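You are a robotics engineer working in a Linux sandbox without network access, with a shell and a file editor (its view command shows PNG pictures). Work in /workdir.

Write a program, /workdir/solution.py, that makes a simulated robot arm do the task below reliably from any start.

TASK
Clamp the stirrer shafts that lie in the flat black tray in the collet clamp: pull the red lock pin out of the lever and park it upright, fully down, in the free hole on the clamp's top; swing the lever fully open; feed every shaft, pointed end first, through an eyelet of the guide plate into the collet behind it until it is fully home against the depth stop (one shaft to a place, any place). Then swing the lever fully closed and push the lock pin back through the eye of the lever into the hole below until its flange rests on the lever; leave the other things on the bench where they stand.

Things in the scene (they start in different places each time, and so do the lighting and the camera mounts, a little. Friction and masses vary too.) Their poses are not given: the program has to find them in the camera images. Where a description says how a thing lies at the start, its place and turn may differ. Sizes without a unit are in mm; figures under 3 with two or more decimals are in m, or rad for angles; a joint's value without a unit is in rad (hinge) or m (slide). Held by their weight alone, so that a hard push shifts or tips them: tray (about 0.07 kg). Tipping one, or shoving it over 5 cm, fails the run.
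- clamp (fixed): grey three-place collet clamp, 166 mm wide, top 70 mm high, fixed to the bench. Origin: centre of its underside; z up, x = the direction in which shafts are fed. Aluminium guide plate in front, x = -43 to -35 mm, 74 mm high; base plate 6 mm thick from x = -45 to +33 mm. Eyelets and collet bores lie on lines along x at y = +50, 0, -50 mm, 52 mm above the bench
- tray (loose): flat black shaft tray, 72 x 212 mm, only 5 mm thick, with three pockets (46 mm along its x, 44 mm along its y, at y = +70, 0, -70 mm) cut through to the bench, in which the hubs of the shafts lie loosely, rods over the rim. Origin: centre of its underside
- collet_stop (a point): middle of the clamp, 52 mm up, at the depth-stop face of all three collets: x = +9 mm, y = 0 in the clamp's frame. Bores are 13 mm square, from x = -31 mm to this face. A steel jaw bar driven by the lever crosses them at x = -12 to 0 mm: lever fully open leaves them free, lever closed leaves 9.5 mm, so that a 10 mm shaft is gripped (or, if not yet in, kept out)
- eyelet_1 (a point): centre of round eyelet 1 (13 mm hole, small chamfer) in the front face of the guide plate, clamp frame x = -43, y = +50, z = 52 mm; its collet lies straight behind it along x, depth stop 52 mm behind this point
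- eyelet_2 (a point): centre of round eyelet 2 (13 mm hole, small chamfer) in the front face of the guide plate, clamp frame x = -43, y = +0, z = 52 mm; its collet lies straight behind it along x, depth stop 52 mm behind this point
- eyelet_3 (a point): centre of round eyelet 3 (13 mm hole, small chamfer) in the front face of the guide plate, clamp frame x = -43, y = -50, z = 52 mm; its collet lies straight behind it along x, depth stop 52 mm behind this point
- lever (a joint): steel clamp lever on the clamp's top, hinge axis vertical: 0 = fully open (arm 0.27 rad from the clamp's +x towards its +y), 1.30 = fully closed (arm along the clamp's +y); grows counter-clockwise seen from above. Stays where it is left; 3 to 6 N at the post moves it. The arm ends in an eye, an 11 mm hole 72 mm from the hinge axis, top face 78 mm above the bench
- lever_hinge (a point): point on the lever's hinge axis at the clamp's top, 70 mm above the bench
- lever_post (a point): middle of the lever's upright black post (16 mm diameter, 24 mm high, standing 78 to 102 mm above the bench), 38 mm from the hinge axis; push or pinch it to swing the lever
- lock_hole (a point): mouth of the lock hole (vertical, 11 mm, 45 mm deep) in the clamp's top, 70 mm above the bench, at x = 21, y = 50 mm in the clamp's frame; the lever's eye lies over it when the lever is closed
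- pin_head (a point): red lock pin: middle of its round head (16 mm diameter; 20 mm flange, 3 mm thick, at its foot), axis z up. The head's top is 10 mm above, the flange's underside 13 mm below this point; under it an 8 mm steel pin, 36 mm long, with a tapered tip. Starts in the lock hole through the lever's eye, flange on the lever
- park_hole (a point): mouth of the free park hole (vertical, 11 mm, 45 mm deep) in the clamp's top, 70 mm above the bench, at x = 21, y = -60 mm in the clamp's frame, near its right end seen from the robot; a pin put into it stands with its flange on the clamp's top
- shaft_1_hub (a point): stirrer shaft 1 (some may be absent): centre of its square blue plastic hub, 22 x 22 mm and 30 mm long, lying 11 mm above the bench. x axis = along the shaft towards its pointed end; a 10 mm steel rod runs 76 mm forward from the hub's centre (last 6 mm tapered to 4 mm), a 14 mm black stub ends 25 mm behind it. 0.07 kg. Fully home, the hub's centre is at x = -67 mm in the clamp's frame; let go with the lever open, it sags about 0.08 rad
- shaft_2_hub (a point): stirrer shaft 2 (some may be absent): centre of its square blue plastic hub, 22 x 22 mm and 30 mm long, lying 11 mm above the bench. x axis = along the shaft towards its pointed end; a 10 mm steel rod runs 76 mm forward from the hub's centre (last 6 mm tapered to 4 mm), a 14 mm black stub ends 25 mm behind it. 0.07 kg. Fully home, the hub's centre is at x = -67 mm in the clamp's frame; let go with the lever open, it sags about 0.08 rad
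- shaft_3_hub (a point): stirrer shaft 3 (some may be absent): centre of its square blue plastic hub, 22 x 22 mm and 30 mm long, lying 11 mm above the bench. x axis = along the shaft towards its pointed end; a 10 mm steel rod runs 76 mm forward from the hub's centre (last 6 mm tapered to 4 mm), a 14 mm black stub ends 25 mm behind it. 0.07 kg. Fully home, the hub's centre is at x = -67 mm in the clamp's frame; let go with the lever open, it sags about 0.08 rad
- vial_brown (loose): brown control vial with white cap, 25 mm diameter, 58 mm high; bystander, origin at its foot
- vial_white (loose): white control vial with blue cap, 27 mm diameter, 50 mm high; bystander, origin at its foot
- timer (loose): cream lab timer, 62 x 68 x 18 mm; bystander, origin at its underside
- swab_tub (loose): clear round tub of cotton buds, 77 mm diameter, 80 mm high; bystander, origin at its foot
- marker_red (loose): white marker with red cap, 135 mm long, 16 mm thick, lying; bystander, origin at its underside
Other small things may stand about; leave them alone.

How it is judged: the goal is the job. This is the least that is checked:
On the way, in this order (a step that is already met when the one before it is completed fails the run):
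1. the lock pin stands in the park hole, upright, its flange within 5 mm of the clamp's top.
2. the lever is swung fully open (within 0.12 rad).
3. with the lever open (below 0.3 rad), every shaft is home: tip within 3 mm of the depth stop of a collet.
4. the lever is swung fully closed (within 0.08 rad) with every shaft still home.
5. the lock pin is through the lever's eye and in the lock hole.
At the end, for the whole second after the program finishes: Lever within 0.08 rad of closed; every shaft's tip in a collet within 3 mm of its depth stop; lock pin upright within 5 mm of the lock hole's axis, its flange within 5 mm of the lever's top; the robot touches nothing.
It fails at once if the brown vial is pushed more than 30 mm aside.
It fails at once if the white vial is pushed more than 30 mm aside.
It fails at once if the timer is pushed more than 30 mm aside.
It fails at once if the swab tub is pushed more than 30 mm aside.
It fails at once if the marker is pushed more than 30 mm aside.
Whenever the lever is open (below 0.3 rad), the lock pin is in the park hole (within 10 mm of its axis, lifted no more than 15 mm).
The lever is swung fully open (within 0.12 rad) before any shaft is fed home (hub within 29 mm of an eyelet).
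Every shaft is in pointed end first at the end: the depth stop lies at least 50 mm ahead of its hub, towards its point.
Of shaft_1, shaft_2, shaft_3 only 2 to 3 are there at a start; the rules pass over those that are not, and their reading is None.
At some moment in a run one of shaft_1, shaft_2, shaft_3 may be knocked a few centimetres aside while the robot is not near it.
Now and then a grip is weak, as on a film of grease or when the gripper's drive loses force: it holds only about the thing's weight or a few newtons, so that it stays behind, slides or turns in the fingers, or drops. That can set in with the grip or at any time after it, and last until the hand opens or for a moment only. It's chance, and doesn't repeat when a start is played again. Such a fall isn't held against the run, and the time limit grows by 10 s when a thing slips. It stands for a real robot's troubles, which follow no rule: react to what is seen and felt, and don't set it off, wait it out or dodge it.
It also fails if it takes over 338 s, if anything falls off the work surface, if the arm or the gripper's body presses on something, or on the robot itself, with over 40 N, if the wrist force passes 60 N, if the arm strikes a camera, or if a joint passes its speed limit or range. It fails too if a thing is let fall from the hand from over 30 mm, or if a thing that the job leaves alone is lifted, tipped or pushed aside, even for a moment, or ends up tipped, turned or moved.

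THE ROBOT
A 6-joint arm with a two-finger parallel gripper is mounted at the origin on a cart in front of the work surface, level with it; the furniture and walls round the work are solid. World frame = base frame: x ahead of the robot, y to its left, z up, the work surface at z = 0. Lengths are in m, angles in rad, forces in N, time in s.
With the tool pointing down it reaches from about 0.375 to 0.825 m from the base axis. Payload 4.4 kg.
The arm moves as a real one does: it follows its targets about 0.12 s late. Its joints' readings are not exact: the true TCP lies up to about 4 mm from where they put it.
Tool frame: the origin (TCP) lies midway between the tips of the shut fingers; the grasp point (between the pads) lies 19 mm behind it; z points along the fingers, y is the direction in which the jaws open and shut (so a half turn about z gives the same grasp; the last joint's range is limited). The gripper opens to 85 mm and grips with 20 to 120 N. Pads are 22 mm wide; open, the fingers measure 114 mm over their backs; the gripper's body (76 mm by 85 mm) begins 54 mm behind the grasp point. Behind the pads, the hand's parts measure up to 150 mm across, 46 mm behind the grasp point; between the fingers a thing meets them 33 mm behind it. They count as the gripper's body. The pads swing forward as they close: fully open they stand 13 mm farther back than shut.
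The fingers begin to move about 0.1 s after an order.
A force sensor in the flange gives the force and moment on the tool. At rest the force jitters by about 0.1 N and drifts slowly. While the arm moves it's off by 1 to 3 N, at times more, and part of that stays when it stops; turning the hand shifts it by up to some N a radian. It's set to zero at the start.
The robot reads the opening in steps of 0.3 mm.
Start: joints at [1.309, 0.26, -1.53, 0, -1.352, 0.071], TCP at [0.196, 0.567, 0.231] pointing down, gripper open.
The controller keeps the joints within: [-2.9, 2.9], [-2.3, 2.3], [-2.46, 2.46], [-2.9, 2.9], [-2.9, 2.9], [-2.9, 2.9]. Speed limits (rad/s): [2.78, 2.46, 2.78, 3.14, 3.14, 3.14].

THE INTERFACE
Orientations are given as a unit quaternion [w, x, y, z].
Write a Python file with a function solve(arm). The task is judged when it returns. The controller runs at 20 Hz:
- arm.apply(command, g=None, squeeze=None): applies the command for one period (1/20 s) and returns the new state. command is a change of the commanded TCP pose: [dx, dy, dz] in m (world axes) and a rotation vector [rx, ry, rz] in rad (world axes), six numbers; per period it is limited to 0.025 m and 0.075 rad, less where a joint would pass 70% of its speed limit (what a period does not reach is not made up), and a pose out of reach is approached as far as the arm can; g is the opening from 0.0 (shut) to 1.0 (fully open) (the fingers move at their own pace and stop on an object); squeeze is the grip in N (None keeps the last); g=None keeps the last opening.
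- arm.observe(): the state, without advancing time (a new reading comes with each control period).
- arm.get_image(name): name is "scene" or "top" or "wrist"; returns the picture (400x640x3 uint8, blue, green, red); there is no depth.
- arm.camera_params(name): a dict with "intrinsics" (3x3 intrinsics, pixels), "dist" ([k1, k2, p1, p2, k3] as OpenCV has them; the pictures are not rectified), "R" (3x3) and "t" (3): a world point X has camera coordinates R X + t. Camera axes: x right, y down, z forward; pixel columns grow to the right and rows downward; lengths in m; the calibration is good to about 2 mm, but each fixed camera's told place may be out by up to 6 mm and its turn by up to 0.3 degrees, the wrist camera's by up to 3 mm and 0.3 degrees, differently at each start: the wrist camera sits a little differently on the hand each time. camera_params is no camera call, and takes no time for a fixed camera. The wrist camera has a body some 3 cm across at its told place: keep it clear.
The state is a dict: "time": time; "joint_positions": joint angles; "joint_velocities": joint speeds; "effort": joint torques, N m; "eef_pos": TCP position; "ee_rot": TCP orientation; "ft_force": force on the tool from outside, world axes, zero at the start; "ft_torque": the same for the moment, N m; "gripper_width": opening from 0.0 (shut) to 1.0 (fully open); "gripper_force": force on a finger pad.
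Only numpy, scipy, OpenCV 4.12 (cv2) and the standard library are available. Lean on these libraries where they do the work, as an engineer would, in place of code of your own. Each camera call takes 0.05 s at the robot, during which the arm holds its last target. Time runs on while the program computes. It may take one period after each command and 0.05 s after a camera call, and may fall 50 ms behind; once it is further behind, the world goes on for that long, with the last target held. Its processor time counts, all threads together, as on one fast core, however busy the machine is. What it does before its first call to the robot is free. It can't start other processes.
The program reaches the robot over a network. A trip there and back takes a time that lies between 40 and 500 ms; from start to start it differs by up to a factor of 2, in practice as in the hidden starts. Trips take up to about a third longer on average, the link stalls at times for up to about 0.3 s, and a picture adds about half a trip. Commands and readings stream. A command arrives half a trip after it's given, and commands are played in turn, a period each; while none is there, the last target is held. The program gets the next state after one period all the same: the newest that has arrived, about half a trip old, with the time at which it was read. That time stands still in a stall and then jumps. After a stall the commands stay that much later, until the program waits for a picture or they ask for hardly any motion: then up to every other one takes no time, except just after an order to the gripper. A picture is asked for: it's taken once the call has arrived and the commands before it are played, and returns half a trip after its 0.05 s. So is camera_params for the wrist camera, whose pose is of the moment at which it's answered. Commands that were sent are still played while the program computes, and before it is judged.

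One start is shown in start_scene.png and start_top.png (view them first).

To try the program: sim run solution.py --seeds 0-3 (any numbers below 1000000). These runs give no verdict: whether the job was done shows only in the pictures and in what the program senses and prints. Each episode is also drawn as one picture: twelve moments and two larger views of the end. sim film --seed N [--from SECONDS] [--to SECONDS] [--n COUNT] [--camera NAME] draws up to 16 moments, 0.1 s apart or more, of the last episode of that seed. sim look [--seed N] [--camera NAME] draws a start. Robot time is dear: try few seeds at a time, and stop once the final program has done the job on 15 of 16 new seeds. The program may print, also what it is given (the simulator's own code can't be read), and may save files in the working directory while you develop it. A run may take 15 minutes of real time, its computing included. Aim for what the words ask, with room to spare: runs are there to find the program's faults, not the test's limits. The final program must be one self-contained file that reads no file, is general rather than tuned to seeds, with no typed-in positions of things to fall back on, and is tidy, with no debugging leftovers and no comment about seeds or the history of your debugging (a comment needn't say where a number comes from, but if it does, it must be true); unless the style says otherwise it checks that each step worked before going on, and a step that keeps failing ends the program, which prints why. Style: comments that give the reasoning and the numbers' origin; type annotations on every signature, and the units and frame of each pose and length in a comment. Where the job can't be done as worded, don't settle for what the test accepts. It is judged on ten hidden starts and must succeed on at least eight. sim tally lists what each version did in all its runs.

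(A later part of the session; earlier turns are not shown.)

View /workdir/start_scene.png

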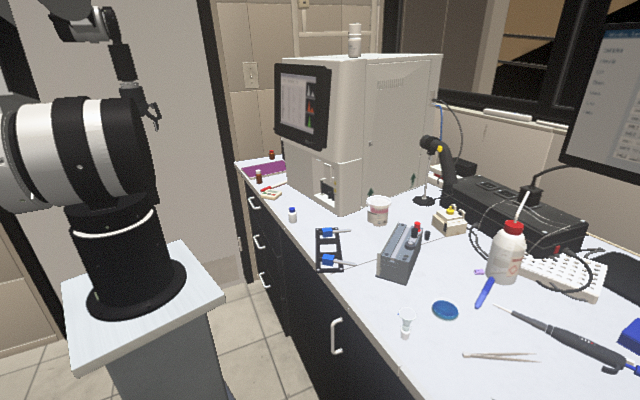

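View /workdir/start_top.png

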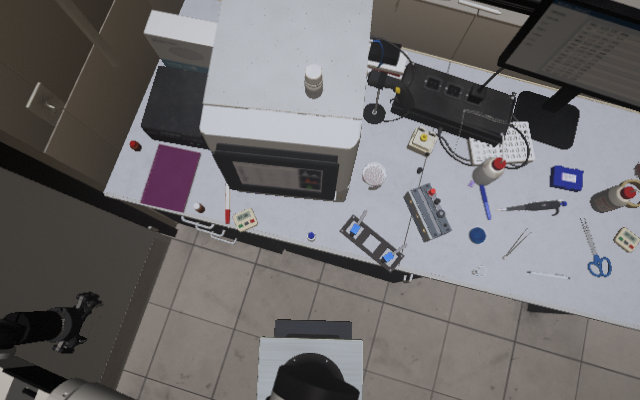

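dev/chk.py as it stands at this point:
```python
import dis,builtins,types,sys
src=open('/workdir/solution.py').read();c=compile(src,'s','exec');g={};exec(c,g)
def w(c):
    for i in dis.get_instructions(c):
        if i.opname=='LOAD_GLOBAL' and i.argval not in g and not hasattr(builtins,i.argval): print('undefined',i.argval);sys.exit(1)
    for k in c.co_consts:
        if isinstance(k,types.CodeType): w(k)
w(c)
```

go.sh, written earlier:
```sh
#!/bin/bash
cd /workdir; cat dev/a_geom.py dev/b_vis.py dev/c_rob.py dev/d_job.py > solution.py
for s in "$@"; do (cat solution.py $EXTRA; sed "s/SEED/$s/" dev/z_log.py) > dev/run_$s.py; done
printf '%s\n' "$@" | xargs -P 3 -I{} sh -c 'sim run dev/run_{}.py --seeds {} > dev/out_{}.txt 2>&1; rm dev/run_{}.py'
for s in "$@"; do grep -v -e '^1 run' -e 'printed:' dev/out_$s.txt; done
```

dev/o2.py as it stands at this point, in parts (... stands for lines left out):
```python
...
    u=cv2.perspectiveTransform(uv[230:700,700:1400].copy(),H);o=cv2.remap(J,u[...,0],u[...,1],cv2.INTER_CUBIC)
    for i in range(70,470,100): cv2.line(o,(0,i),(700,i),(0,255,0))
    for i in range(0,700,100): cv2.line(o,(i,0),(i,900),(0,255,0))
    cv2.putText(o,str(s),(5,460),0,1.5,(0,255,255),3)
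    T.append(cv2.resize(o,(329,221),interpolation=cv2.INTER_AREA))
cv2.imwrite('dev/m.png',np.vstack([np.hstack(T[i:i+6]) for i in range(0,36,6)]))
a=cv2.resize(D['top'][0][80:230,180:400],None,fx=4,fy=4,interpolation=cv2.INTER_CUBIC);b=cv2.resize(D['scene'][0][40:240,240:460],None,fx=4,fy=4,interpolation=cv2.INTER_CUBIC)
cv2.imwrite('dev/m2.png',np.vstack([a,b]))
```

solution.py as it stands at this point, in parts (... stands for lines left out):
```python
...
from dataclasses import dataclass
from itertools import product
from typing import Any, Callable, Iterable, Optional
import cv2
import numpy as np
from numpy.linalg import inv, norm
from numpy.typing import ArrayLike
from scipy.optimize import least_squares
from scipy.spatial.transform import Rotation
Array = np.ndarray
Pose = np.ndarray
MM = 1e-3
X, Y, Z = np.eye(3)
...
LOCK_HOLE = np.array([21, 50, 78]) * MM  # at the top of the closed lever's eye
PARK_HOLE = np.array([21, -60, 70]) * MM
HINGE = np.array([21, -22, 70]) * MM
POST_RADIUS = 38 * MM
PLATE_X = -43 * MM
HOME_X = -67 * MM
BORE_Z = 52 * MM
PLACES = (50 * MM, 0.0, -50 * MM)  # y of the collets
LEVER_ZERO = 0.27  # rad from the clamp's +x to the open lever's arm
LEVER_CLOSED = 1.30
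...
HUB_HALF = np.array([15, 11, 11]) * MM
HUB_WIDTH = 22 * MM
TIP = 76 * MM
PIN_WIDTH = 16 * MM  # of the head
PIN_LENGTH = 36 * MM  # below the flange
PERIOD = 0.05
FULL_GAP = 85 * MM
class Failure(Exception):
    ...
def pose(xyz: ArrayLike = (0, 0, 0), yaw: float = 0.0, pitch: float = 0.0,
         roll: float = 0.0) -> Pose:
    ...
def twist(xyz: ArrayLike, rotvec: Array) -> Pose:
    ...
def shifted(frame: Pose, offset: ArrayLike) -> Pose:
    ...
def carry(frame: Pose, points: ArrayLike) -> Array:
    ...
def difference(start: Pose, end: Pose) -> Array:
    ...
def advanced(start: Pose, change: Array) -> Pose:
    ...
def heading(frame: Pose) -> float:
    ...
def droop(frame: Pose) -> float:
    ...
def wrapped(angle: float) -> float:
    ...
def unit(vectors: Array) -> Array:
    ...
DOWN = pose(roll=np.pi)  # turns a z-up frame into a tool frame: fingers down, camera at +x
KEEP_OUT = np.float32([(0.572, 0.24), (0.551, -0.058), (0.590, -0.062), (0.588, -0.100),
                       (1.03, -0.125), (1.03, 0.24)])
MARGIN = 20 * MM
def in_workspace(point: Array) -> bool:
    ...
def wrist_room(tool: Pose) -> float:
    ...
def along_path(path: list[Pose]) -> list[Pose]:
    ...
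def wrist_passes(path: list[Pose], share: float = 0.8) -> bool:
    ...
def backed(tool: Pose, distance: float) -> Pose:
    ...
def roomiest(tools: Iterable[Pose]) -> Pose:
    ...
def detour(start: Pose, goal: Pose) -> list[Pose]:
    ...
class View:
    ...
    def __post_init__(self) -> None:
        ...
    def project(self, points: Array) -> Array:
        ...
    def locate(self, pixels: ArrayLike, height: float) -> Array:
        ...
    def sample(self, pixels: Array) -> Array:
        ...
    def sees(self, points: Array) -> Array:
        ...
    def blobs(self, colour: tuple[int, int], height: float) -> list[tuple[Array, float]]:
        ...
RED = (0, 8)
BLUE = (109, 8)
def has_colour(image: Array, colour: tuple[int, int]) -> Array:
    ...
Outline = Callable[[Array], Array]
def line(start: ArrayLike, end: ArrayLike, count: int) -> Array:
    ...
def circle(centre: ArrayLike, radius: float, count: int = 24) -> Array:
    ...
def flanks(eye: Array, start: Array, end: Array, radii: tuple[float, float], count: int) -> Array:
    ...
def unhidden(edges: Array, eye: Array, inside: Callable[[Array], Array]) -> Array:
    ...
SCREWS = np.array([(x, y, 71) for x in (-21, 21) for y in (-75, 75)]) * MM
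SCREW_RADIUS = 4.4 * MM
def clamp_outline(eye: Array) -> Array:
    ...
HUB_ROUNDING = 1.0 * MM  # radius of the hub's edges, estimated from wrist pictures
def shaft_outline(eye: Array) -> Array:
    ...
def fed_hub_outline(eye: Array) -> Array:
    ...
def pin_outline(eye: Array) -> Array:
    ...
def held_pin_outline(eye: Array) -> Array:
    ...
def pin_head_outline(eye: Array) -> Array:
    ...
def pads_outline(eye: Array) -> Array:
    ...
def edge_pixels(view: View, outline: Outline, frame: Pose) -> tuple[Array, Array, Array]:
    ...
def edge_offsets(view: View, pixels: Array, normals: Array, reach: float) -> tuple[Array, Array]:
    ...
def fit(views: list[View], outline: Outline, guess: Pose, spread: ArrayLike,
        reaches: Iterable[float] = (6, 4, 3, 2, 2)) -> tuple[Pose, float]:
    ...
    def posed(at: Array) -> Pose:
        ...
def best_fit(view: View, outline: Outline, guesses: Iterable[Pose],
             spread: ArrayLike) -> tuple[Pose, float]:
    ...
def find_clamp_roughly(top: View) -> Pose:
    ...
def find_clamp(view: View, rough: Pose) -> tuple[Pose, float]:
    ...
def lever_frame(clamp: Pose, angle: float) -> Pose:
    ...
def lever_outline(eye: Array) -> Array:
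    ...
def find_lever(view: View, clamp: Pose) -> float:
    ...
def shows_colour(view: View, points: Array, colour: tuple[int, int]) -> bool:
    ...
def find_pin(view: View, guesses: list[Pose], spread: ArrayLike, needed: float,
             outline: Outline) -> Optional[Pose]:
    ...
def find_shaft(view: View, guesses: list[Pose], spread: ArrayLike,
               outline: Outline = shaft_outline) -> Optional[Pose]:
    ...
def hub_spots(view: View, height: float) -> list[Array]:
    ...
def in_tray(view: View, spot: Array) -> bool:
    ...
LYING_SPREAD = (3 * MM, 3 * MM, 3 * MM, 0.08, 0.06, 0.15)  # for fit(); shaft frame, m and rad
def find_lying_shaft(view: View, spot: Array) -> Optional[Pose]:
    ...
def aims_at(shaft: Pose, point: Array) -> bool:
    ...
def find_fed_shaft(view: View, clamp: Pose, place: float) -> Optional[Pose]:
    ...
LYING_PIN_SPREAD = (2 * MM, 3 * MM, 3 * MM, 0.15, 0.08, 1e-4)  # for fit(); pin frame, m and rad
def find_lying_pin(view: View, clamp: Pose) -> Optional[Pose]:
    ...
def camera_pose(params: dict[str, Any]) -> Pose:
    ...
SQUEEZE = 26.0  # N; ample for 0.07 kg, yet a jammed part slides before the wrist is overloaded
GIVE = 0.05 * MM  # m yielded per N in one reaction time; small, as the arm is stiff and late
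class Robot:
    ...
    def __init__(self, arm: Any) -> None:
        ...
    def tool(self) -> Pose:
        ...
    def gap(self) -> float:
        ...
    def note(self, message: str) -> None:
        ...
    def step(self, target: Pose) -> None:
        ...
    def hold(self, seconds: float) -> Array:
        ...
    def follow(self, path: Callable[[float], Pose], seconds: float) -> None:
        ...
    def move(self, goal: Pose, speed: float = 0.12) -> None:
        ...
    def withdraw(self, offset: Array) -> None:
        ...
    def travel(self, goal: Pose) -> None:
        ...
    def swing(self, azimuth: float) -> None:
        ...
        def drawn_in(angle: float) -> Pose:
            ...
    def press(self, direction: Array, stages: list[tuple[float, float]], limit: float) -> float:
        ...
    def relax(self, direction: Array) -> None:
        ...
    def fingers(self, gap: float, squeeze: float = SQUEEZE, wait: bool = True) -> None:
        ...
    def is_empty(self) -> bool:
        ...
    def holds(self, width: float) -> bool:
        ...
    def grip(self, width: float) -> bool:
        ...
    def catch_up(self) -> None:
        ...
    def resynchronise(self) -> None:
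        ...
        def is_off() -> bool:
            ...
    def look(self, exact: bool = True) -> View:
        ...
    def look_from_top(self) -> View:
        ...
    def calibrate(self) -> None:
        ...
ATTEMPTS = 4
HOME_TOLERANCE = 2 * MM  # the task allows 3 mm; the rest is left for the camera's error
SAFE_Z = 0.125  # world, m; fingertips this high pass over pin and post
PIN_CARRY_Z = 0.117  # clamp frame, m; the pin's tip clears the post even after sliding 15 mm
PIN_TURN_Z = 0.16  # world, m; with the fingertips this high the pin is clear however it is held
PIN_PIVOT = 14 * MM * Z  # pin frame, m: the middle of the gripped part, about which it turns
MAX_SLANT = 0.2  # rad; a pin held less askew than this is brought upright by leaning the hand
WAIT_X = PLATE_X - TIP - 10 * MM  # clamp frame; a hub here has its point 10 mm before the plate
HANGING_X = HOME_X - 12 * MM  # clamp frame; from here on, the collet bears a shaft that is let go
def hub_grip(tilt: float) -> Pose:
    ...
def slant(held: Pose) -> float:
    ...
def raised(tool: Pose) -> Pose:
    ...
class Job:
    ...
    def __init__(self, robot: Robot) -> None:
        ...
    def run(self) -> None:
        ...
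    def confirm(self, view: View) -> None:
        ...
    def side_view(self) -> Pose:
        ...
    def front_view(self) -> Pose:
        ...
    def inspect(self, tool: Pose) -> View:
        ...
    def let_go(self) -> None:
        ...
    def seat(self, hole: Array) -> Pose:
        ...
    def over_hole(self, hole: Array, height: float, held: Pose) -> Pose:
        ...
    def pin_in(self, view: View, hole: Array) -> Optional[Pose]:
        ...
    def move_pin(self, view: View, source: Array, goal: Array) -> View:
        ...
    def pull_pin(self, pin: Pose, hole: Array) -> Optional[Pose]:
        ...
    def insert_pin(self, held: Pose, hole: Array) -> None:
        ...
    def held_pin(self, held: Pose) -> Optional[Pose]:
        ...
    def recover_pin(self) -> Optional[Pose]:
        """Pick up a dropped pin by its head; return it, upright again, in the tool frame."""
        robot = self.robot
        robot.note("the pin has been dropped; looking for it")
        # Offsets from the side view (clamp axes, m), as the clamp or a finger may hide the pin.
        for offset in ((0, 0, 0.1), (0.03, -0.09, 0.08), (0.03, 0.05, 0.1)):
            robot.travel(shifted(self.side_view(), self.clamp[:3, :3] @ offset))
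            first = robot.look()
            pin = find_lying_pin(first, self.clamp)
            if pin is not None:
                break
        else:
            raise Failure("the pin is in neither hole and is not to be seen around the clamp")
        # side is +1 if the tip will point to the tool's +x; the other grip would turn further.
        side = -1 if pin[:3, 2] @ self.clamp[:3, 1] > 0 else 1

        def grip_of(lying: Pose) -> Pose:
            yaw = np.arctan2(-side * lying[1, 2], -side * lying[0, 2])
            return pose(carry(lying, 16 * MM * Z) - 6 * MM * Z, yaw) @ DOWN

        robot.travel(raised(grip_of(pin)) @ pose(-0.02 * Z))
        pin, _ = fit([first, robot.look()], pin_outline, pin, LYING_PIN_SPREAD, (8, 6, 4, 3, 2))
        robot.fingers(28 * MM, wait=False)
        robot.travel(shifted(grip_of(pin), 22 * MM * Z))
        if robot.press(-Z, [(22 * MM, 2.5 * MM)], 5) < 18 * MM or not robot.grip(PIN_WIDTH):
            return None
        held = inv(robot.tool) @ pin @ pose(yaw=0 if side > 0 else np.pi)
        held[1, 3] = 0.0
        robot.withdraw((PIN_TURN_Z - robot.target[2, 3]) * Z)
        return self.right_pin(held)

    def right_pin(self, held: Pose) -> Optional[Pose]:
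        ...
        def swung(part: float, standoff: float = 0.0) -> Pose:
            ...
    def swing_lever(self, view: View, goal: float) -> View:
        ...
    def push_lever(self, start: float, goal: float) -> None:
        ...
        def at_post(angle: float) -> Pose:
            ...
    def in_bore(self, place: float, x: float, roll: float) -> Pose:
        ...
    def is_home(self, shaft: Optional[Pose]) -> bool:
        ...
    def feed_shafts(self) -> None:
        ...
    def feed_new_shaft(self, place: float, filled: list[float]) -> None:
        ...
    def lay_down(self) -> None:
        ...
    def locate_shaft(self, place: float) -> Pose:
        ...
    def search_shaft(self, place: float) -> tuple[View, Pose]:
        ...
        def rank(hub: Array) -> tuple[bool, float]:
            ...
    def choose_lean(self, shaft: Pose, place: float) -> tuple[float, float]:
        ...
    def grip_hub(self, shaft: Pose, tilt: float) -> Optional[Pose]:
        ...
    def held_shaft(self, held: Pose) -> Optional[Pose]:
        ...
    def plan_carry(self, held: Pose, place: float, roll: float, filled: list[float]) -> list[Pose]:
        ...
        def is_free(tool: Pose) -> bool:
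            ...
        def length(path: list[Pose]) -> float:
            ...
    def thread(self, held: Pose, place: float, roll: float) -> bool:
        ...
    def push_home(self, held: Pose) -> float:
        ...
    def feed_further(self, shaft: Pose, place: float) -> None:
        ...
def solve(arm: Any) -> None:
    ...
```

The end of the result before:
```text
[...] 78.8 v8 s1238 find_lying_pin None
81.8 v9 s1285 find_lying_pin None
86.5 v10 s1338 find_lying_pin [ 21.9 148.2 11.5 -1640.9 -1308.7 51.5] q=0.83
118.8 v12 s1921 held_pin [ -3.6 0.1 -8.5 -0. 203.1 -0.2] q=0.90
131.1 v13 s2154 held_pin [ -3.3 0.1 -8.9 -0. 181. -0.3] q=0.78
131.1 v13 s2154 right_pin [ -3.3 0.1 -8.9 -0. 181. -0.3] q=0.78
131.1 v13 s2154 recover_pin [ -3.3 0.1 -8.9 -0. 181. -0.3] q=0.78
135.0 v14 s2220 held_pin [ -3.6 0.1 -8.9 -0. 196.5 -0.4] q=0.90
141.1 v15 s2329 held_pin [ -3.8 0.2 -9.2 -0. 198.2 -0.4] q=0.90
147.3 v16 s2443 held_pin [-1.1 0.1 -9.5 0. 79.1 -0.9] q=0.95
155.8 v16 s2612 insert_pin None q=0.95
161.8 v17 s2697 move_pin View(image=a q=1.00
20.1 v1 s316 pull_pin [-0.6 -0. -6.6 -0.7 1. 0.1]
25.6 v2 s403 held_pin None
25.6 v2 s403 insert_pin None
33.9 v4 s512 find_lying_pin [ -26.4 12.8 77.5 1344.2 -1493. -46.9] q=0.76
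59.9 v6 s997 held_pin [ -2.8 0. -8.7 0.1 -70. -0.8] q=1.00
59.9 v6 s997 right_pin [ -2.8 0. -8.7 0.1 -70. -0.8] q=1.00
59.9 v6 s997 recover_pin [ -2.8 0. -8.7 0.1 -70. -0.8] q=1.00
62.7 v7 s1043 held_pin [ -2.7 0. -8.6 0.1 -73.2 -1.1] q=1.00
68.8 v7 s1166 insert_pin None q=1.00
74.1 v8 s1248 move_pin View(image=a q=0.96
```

```bash
cd /workdir; python3 - <<'E'
exec(open('dev/ed.py').read())
sub('d_job.py','16 * MM * Z) - 6 * MM * Z','16 * MM * Z) - 5 * MM * Z','''        if robot.press(-Z, [(22 * MM, 2.5 * MM)], 5) < 18 * MM or''','''        stages = [(16 * MM, 3 * MM), (22 * MM, MM)]  # slowly where the fingertips may touch down
        if robot.press(-Z, stages, 4) < 18 * MM or''')
E
cat dev/a_geom.py dev/b_vis.py dev/c_rob.py dev/d_job.py > solution.py; python3 dev/chk.py && seq 100 107 | xargs -P 4 -I{} sh -c 'sim run solution.py --seeds {} > dev/f_{}.txt 2>&1'; cat dev/f_10[0-7].txt | grep -v -e printed -e '^1 run'
cat > dev/ends.py <<'E'
import sys,re,cv2,numpy as np
T=[]
for s in sys.argv[1:]:
    im=cv2.imread(re.search(r'picture: (\S+)',open(f'dev/f_{s}.txt').read())[1])[675:].copy();cv2.putText(im,s,(10,50),0,1,(0,255,255),2);T.append(cv2.resize(im,(1000,375),interpolation=cv2.INTER_AREA))
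cv2.imwrite('dev/m.png',np.vstack([np.hstack(T[i:i+2]) for i in range(0,len(T),2)]))
E
python3 dev/ends.py $(seq 100 107)
```

View /workdir/dev/m.png

```text
seed 100: ran (214.62 s, 4.09 s of it while the program computed)
  peaks (forces smoothed over 0.04 s; joint_speed as a share of its limit): {'wrist_N': 19.7, 'joint_speed': 0.4}
    61 s: the next shaft lies 23 mm from where it was last seen
    Done: 3 shafts home (at most 0.1 mm short), lever at 1.28 rad, pin down in the lock hole.
seed 100 drawn, picture: /workdir/pics/film_39_100.png
seed 101: ran (170.73 s, 2.79 s of it while the program computed)
  peaks (forces smoothed over 0.04 s; joint_speed as a share of its limit): {'wrist_N': 16.33, 'joint_speed': 0.4}
    61 s: the next shaft lies 20 mm from where it was last seen
    Done: 2 shafts home (at most 0.0 mm short), lever at 1.30 rad, pin down in the lock hole.
seed 101 drawn, picture: /workdir/pics/film_40_101.png
seed 102: ran (153.0 s, 2.81 s of it while the program computed)
  peaks (forces smoothed over 0.04 s; joint_speed as a share of its limit): {'wrist_N': 22.34, 'joint_speed': 0.41}
    55 s: the next shaft lies 17 mm from where it was last seen
    Done: 2 shafts home (at most 0.2 mm short), lever at 1.30 rad, pin down in the lock hole.
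seed 102 drawn, picture: /workdir/pics/film_42_102.png
seed 103: ran (156.88 s, 2.76 s of it while the program computed)
  peaks (forces smoothed over 0.04 s; joint_speed as a share of its limit): {'wrist_N': 19.1, 'joint_speed': 0.42}
    85 s: the next shaft lies 36 mm from where it was last seen
    Done: 2 shafts home (at most 0.6 mm short), lever at 1.30 rad, pin down in the lock hole.
seed 103 drawn, picture: /workdir/pics/film_41_103.png
seed 104: ran (188.33 s, 3.92 s of it while the program computed)
  peaks (forces smoothed over 0.04 s; joint_speed as a share of its limit): {'wrist_N': 26.09, 'joint_speed': 0.41}
    118 s: the next shaft lies 29 mm from where it was last seen
    Done: 3 shafts home (at most 0.0 mm short), lever at 1.29 rad, pin down in the lock hole.
seed 104 drawn, picture: /workdir/pics/film_43_104.png
seed 105: ran (204.36 s, 4.03 s of it while the program computed)
  peaks (forces smoothed over 0.04 s; joint_speed as a share of its limit): {'wrist_N': 22.41, 'joint_speed': 0.4}
    128 s: the next shaft lies 24 mm from where it was last seen
    Done: 3 shafts home (at most 0.4 mm short), lever at 1.29 rad, pin down in the lock hole.
seed 105 drawn, picture: /workdir/pics/film_44_105.png
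seed 106: ran (186.44 s, 3.96 s of it while the program computed)
  peaks (forces smoothed over 0.04 s; joint_speed as a share of its limit): {'wrist_N': 26.21, 'joint_speed': 0.4}
    56 s: the next shaft lies 36 mm from where it was last seen
    95 s: the grip is not firm; gripping again
    Done: 3 shafts home (at most 0.0 mm short), lever at 1.29 rad, pin down in the lock hole.
seed 106 drawn, picture: /workdir/pics/film_45_106.png
seed 107: ran (215.1 s, 3.99 s of it while the program computed)
  peaks (forces smoothed over 0.04 s; joint_speed as a share of its limit): {'wrist_N': 20.75, 'joint_speed': 0.4}
    73 s: the grip is not firm; gripping again
    101 s: the next shaft lies 26 mm from where it was last seen
    Done: 3 shafts home (at most 0.0 mm short), lever at 1.29 rad, pin down in the lock hole.
seed 107 drawn, picture: /workdir/pics/film_46_107.png
```

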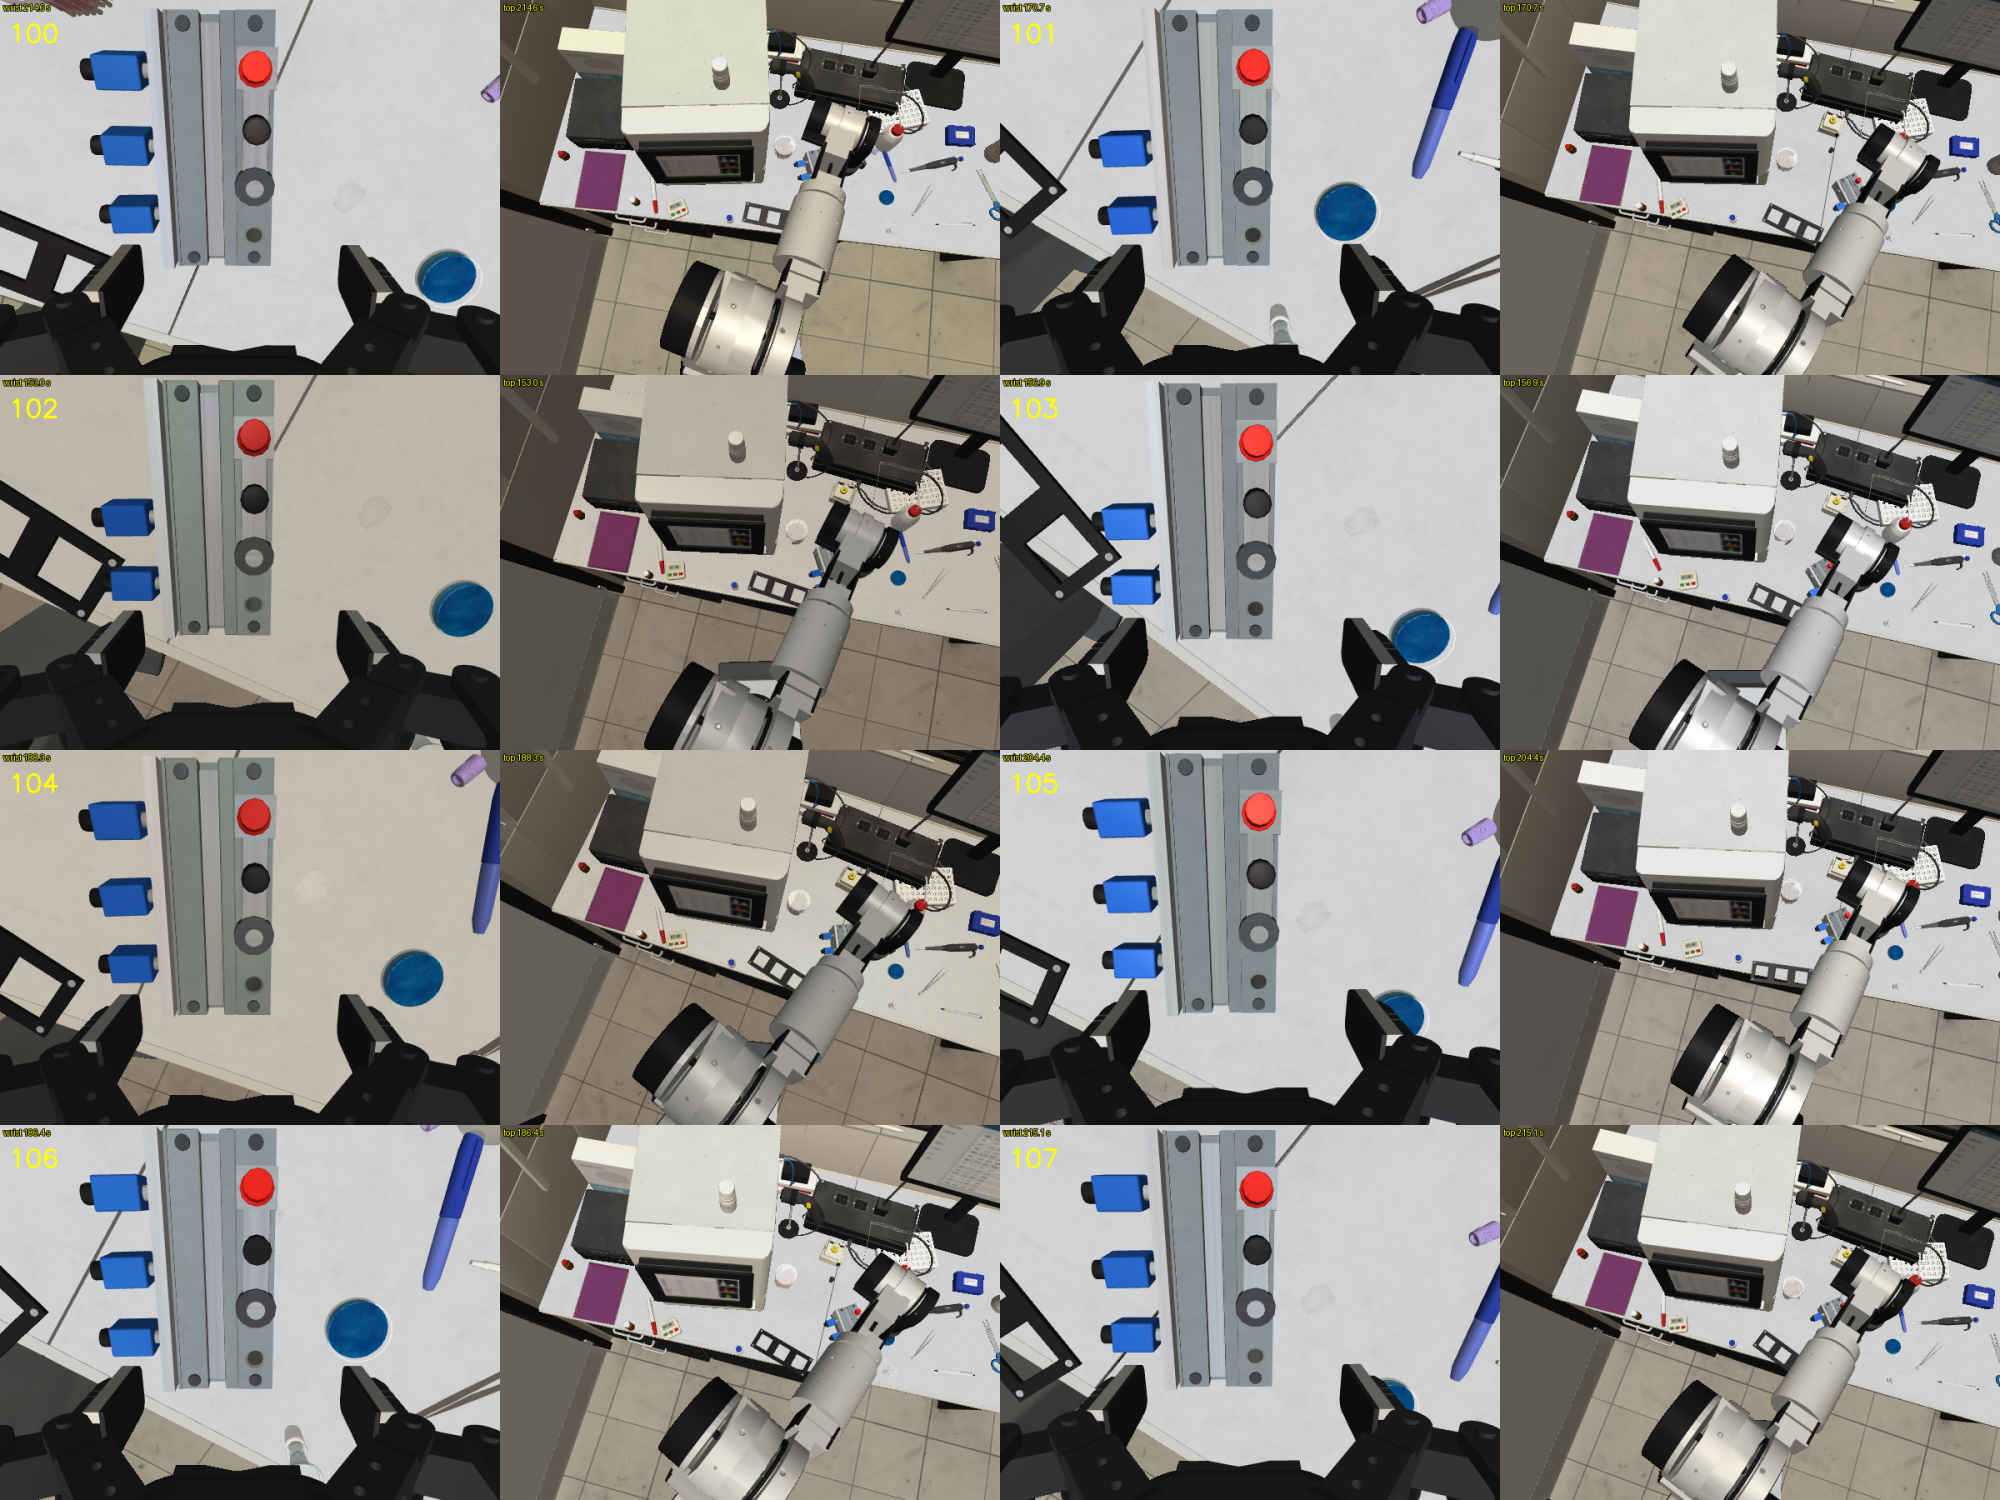

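```bash
cd /workdir; seq 108 115 | xargs -P 4 -I{} sh -c 'sim run solution.py --seeds {} > dev/f_{}.txt 2>&1'; cat dev/f_10[89].txt dev/f_11*.txt | grep -v -e printed -e '^1 run'; python3 dev/ends.py $(seq 108 115); sim tally | tail -4
python3 - <<'E'
import re,cv2,numpy as np
T=[]
for s in range(100,116):
    im=cv2.imread(re.search(r'picture: (\S+)',open(f'dev/f_{s}.txt').read())[1]);a=im[:225,:300][70:190,100:280];b=im[450:675,900:][70:190,100:280]
    o=b//2;o[cv2.absdiff(a,b).max(2)>45]=(0,255,255);T.append(cv2.resize(o,None,fx=2.7,fy=2.7,interpolation=cv2.INTER_NEAREST))
cv2.imwrite('dev/m2.png',np.vstack([np.hstack(T[i:i+4]) for i in range(0,16,4)]))
E
```

View /workdir/dev/m.png

View /workdir/dev/m2.png

```text
seed 108: ran (205.72 s, 4.06 s of it while the program computed)
  peaks (forces smoothed over 0.04 s; joint_speed as a share of its limit): {'wrist_N': 22.61, 'joint_speed': 0.41}
    60 s: the next shaft lies 21 mm from where it was last seen
    69 s: the grip is not firm; gripping again
    182 s: the grip is not firm; gripping again
    Done: 3 shafts home (at most 0.2 mm short), lever at 1.29 rad, pin down in the lock hole.
seed 108 drawn, picture: /workdir/pics/film_49_108.png
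seed 109: ran (187.61 s, 4.01 s of it while the program computed)
  peaks (forces smoothed over 0.04 s; joint_speed as a share of its limit): {'wrist_N': 24.91, 'joint_speed': 0.41}
    Done: 3 shafts home (at most 0.3 mm short), lever at 1.29 rad, pin down in the lock hole.
seed 109 drawn, picture: /workdir/pics/film_50_109.png
seed 110: ran (186.49 s, 3.94 s of it while the program computed)
  peaks (forces smoothed over 0.04 s; joint_speed as a share of its limit): {'wrist_N': 20.32, 'joint_speed': 0.4}
    16 s: the grip is not firm; gripping again
    88 s: the next shaft lies 25 mm from where it was last seen
    Done: 3 shafts home (at most 0.2 mm short), lever at 1.29 rad, pin down in the lock hole.
seed 110 drawn, picture: /workdir/pics/film_48_110.png
seed 111: ran (151.38 s, 2.81 s of it while the program computed)
  peaks (forces smoothed over 0.04 s; joint_speed as a share of its limit): {'wrist_N': 45.16, 'joint_speed': 0.4}
    Done: 2 shafts home (at most 0.0 mm short), lever at 1.30 rad, pin down in the lock hole.
seed 111 drawn, picture: /workdir/pics/film_47_111.png
seed 112: ran (183.23 s, 4.02 s of it while the program computed)
  peaks (forces smoothed over 0.04 s; joint_speed as a share of its limit): {'wrist_N': 22.01, 'joint_speed': 0.41}
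    54 s: the next shaft lies 23 mm from where it was last seen
    Done: 3 shafts home (at most 0.2 mm short), lever at 1.29 rad, pin down in the lock hole.
seed 112 drawn, picture: /workdir/pics/film_51_112.png
seed 113: ran (153.77 s, 2.76 s of it while the program computed)
  peaks (forces smoothed over 0.04 s; joint_speed as a share of its limit): {'wrist_N': 21.84, 'joint_speed': 0.41}
    Done: 2 shafts home (at most 0.1 mm short), lever at 1.30 rad, pin down in the lock hole.
seed 113 drawn, picture: /workdir/pics/film_52_113.png
seed 114: ran (192.98 s, 3.97 s of it while the program computed)
  peaks (forces smoothed over 0.04 s; joint_speed as a share of its limit): {'wrist_N': 23.15, 'joint_speed': 0.41}
    Done: 3 shafts home (at most 0.0 mm short), lever at 1.29 rad, pin down in the lock hole.
seed 114 drawn, picture: /workdir/pics/film_53_114.png
seed 115: ran (184.89 s, 4.01 s of it while the program computed)
  peaks (forces smoothed over 0.04 s; joint_speed as a share of its limit): {'wrist_N': 19.77, 'joint_speed': 0.4}
    116 s: the next shaft lies 27 mm from where it was last seen
    Done: 3 shafts home (at most 0.2 mm short), lever at 1.29 rad, pin down in the lock hole.
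seed 115 drawn, picture: /workdir/pics/film_54_115.png
version 34, dev/run_6.py: 1 runs, on seeds 6; peak wrist force 5 N, highest fall 77 mm, largest shift of a thing to be left alone 8 mm
version 35, dev/run_8.py: 1 runs, on seeds 8; peak wrist force 57 N, highest fall 17 mm, largest shift of a thing to be left alone 14 mm
version 36, dev/run_7.py: 1 runs, on seeds 7; peak wrist force 37 N, highest fall 48 mm, largest shift of a thing to be left alone 7 mm
version 37, solution.py as it stands: 16 runs, on seeds 100-115; peak wrist force 45 N, highest fall 2 mm, largest shift of a thing to be left alone 25 mm
```

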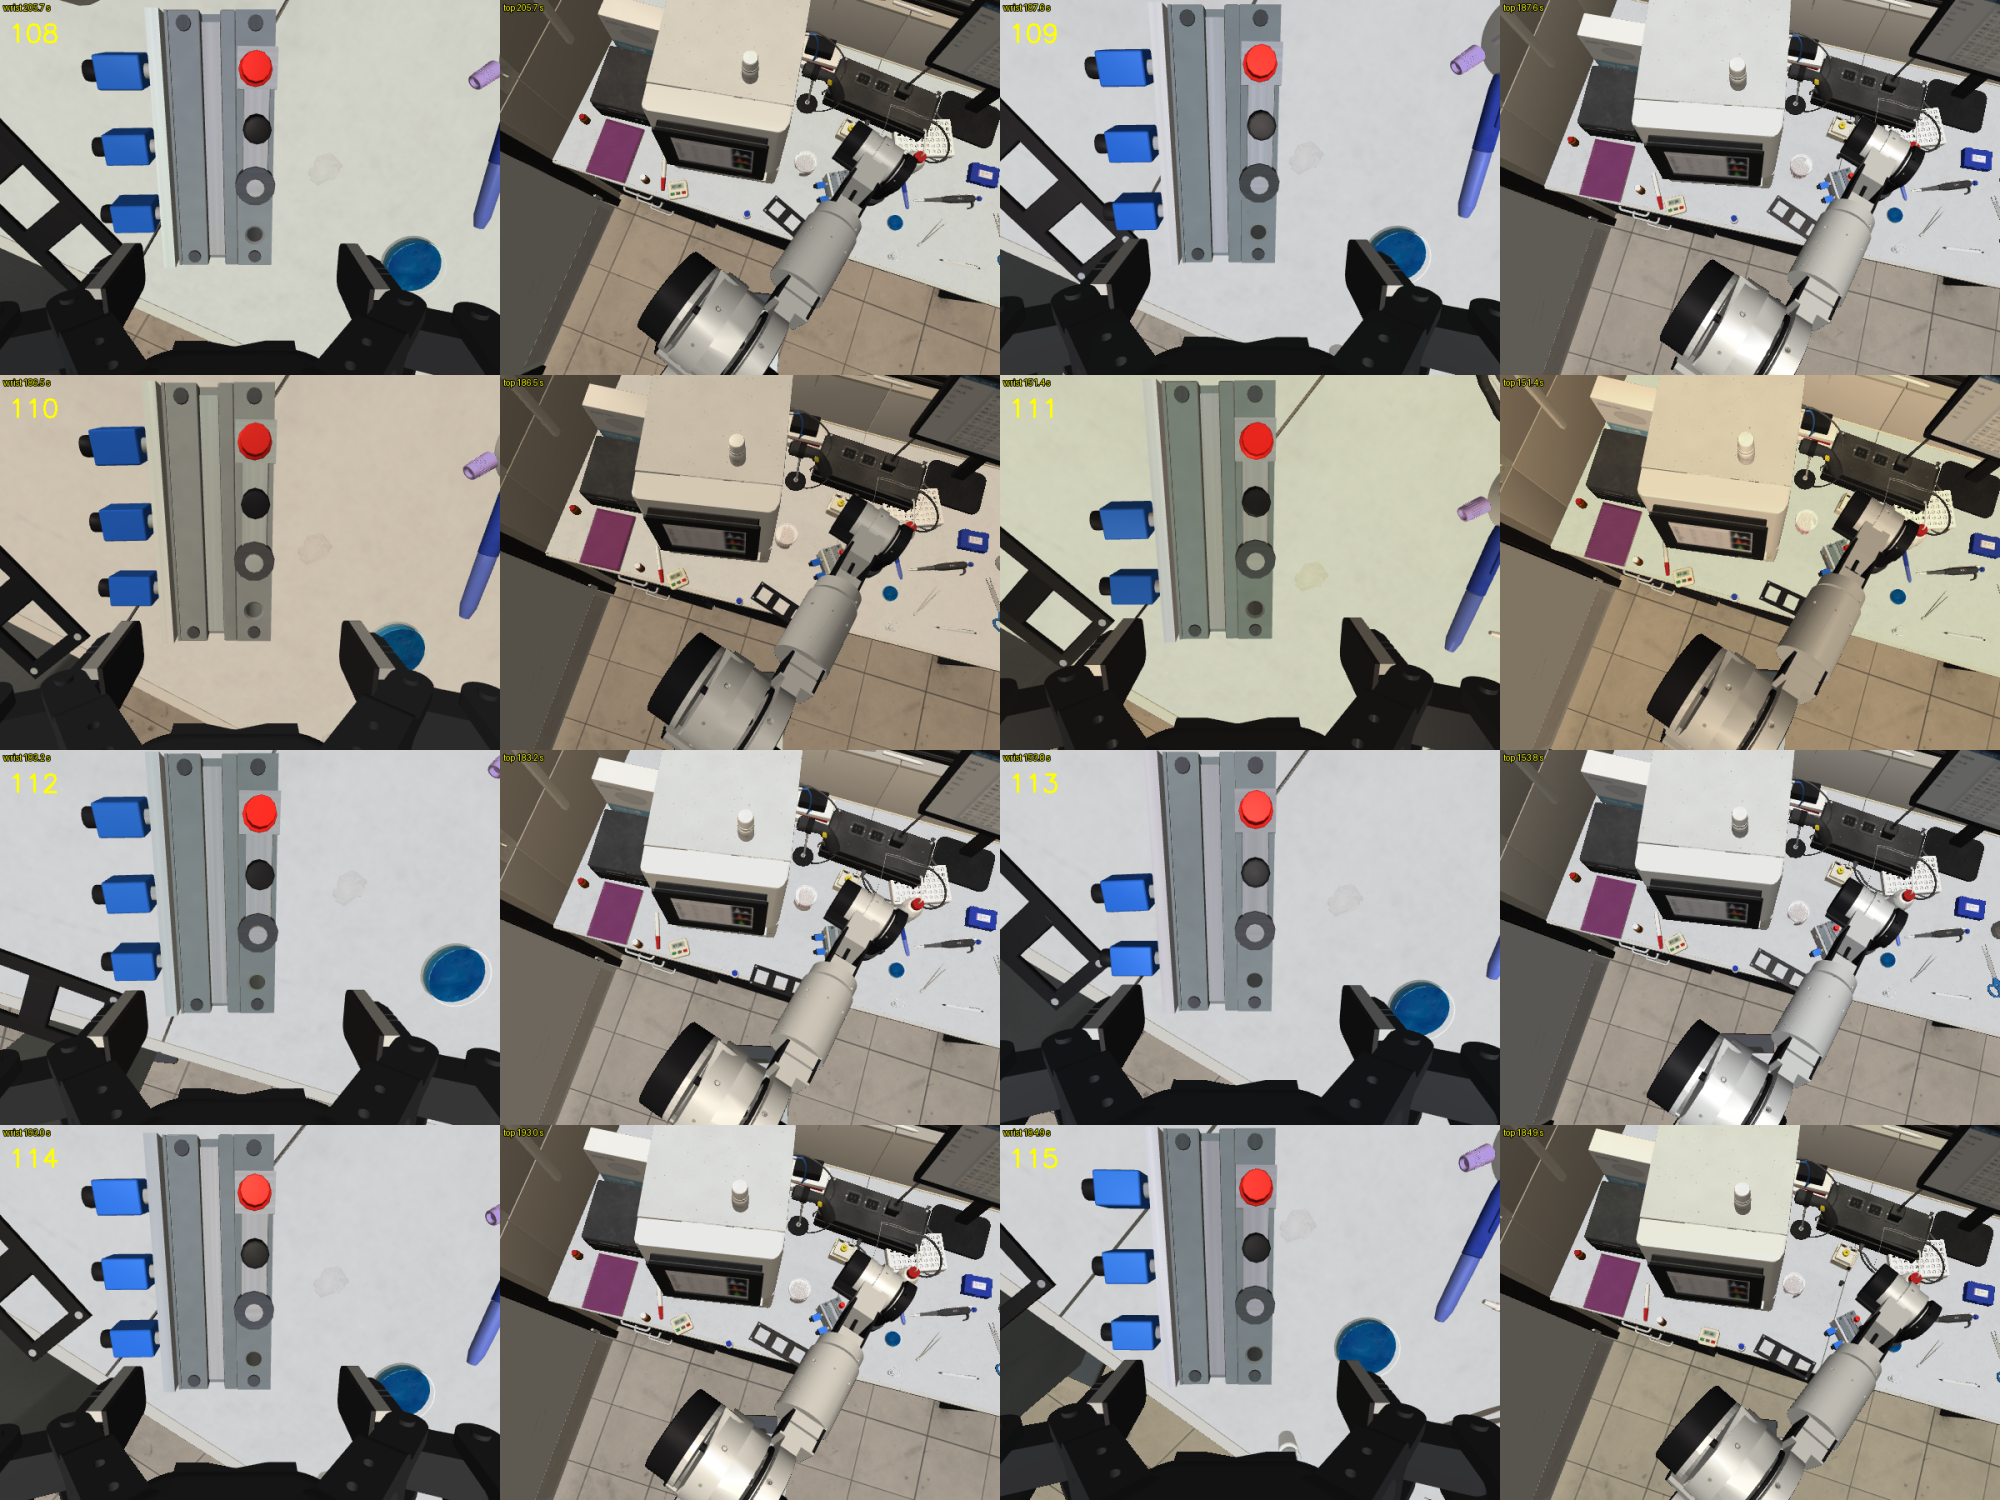

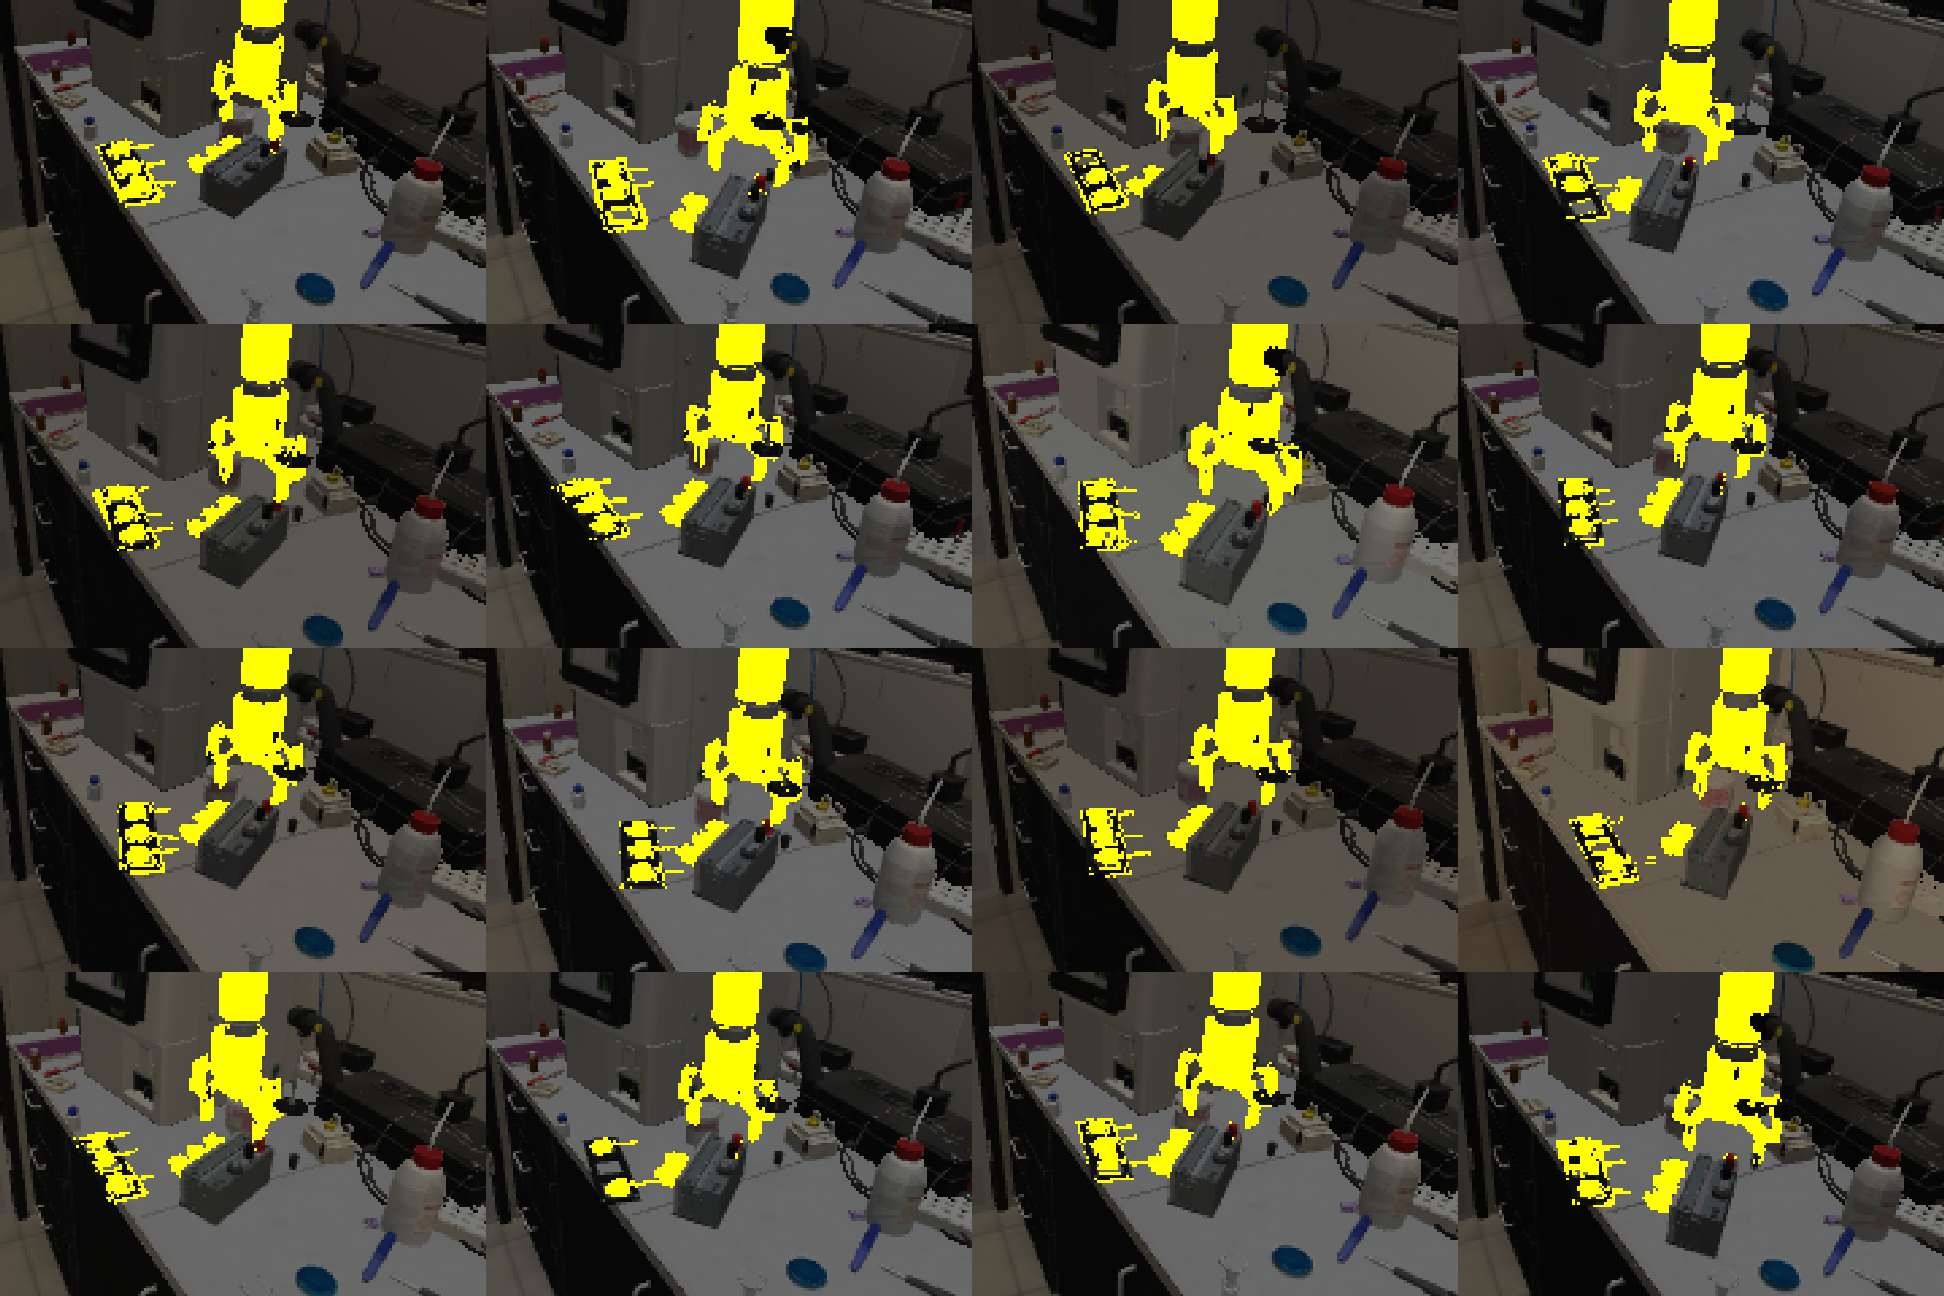

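```bash
cd /workdir; cat dev/a_geom.py dev/b_vis.py dev/c_rob.py dev/d_job.py | cmp - solution.py && echo same; sim tally | tail -15; ls -t | head -30; ls -t dev | head -30; cat dev/show.py; cat dev/go.sh
```

```text
same
versions 1-25: 27 runs
version 26, dev/run_4.py: 1 runs, on seeds 4; peak wrist force 25 N, highest fall 12 mm, largest shift of a thing to be left alone 1 mm
version 27, dev/run_16.py: 1 runs, on seeds 16; peak wrist force 24 N, highest fall 24 mm, largest shift of a thing to be left alone 0 mm
version 28, dev/run_5.py: 1 runs, on seeds 5; peak wrist force 47 N, highest fall 4 mm, largest shift of a thing to be left alone 9 mm
version 29, dev/run_3.py: 1 runs, on seeds 3; peak wrist force 16 N, highest fall 47 mm, largest shift of a thing to be left alone 16 mm
version 30, dev/run_6.py: 1 runs, on seeds 6; peak wrist force 18 N, highest fall 44 mm, largest shift of a thing to be left alone 8 mm
version 31, dev/run_9.py: 1 runs, on seeds 9; peak wrist force 19 N, highest fall 7 mm, largest shift of a thing to be left alone 30 mm
version 32, dev/run_23.py: 1 runs, on seeds 23; peak wrist force 21 N, highest fall 25 mm, largest shift of a thing to be left alone 10 mm
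version 33, dev/run_16.py: 1 runs, on seeds 16; peak wrist force 24 N, highest fall 14 mm, largest shift of a thing to be left alone 0 mm
version 34, dev/run_6.py: 1 runs, on seeds 6; peak wrist force 5 N, highest fall 77 mm, largest shift of a thing to be left alone 8 mm
version 35, dev/run_8.py: 1 runs, on seeds 8; peak wrist force 57 N, highest fall 17 mm, largest shift of a thing to be left alone 14 mm
version 36, dev/run_7.py: 1 runs, on seeds 7; peak wrist force 37 N, highest fall 48 mm, largest shift of a thing to be left alone 7 mm
version 37, solution.py as it stands: 16 runs, on seeds 100-115; peak wrist force 45 N, highest fall 2 mm, largest shift of a thing to be left alone 25 mm
pics
dev
solution.py
start_scene.png
start_top.png
m2.png
m.png
f_115.txt
f_114.txt
f_113.txt
f_112.txt
f_108.txt
f_109.txt
f_110.txt
f_111.txt
ends.py
f_107.txt
f_105.txt
f_106.txt
f_104.txt
f_100.txt
f_101.txt
f_103.txt
f_102.txt
d_job.py
out_7.txt
log_7.pkl
out_8.txt
log_8.pkl
out_6.txt
log_6.pkl
b_vis.py
c_rob.py
t8.py
out_16.txt
import pickle,sys,cv2,numpy as np
np.set_printoptions(precision=1,suppress=True,linewidth=200)
L=pickle.load(open(f'/workdir/dev/log_{sys.argv[1]}.pkl','rb'));a=sys.argv[2:]
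if not a: print('\n'.join(' '.join(e.split()) for e in L['ev']))
elif a[0]=='s':
    C=L['clamp'];R=C[:3,:3];S=L['steps'];f0=S[int(a[1])][1]['ft_force']
    for i in range(int(a[1]),int(a[2]),int(a[3])):
        t,s=S[i];print(i,'%.2f'%s['time'],(t[:3,3]-C[:3,3])@R*1e3,(s['eef_pos']-C[:3,3])@R*1e3,(s['ft_force']-f0)@R,'%.1f %.0f'%(s['gripper_width']*85,s['gripper_force']))
else:
    T=[]
    for k in map(int,a):
        im=cv2.resize(L['views'][k]['image'],None,fx=1.5,fy=1.5,interpolation=cv2.INTER_CUBIC)
        for j,px,q in L['fits']:
            if j==k:
                for p in px: cv2.circle(im,tuple(np.int32(((p+.5)*1.5-.5)*16)),10,(0,255,0),-1,cv2.LINE_AA,4)
        cv2.putText(im,str(k),(5,30),0,1,(0,255,255),2);T.append(im)
    if len(T)%2:T.append(T[0]*0)
    cv2.imwrite('/workdir/dev/m.png',np.vstack([np.hstack(T[i:i+2]) for i in range(0,len(T),2)]))
#!/bin/bash
cd /workdir; cat dev/a_geom.py dev/b_vis.py dev/c_rob.py dev/d_job.py > solution.py; python3 dev/chk.py || exit 1
for s in "$@"; do cat solution.py $EXTRA dev/z_log.py | sed "s/SEED/$s/" > dev/run_$s.py; done
printf '%s\n' "$@" | xargs -P 3 -I{} sh -c 'sim run dev/run_{}.py --seeds {} > dev/out_{}.txt 2>&1; rm dev/run_{}.py'
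for s in "$@"; do grep -v -e '^1 run' -e 'printed:' dev/out_$s.txt; done
```

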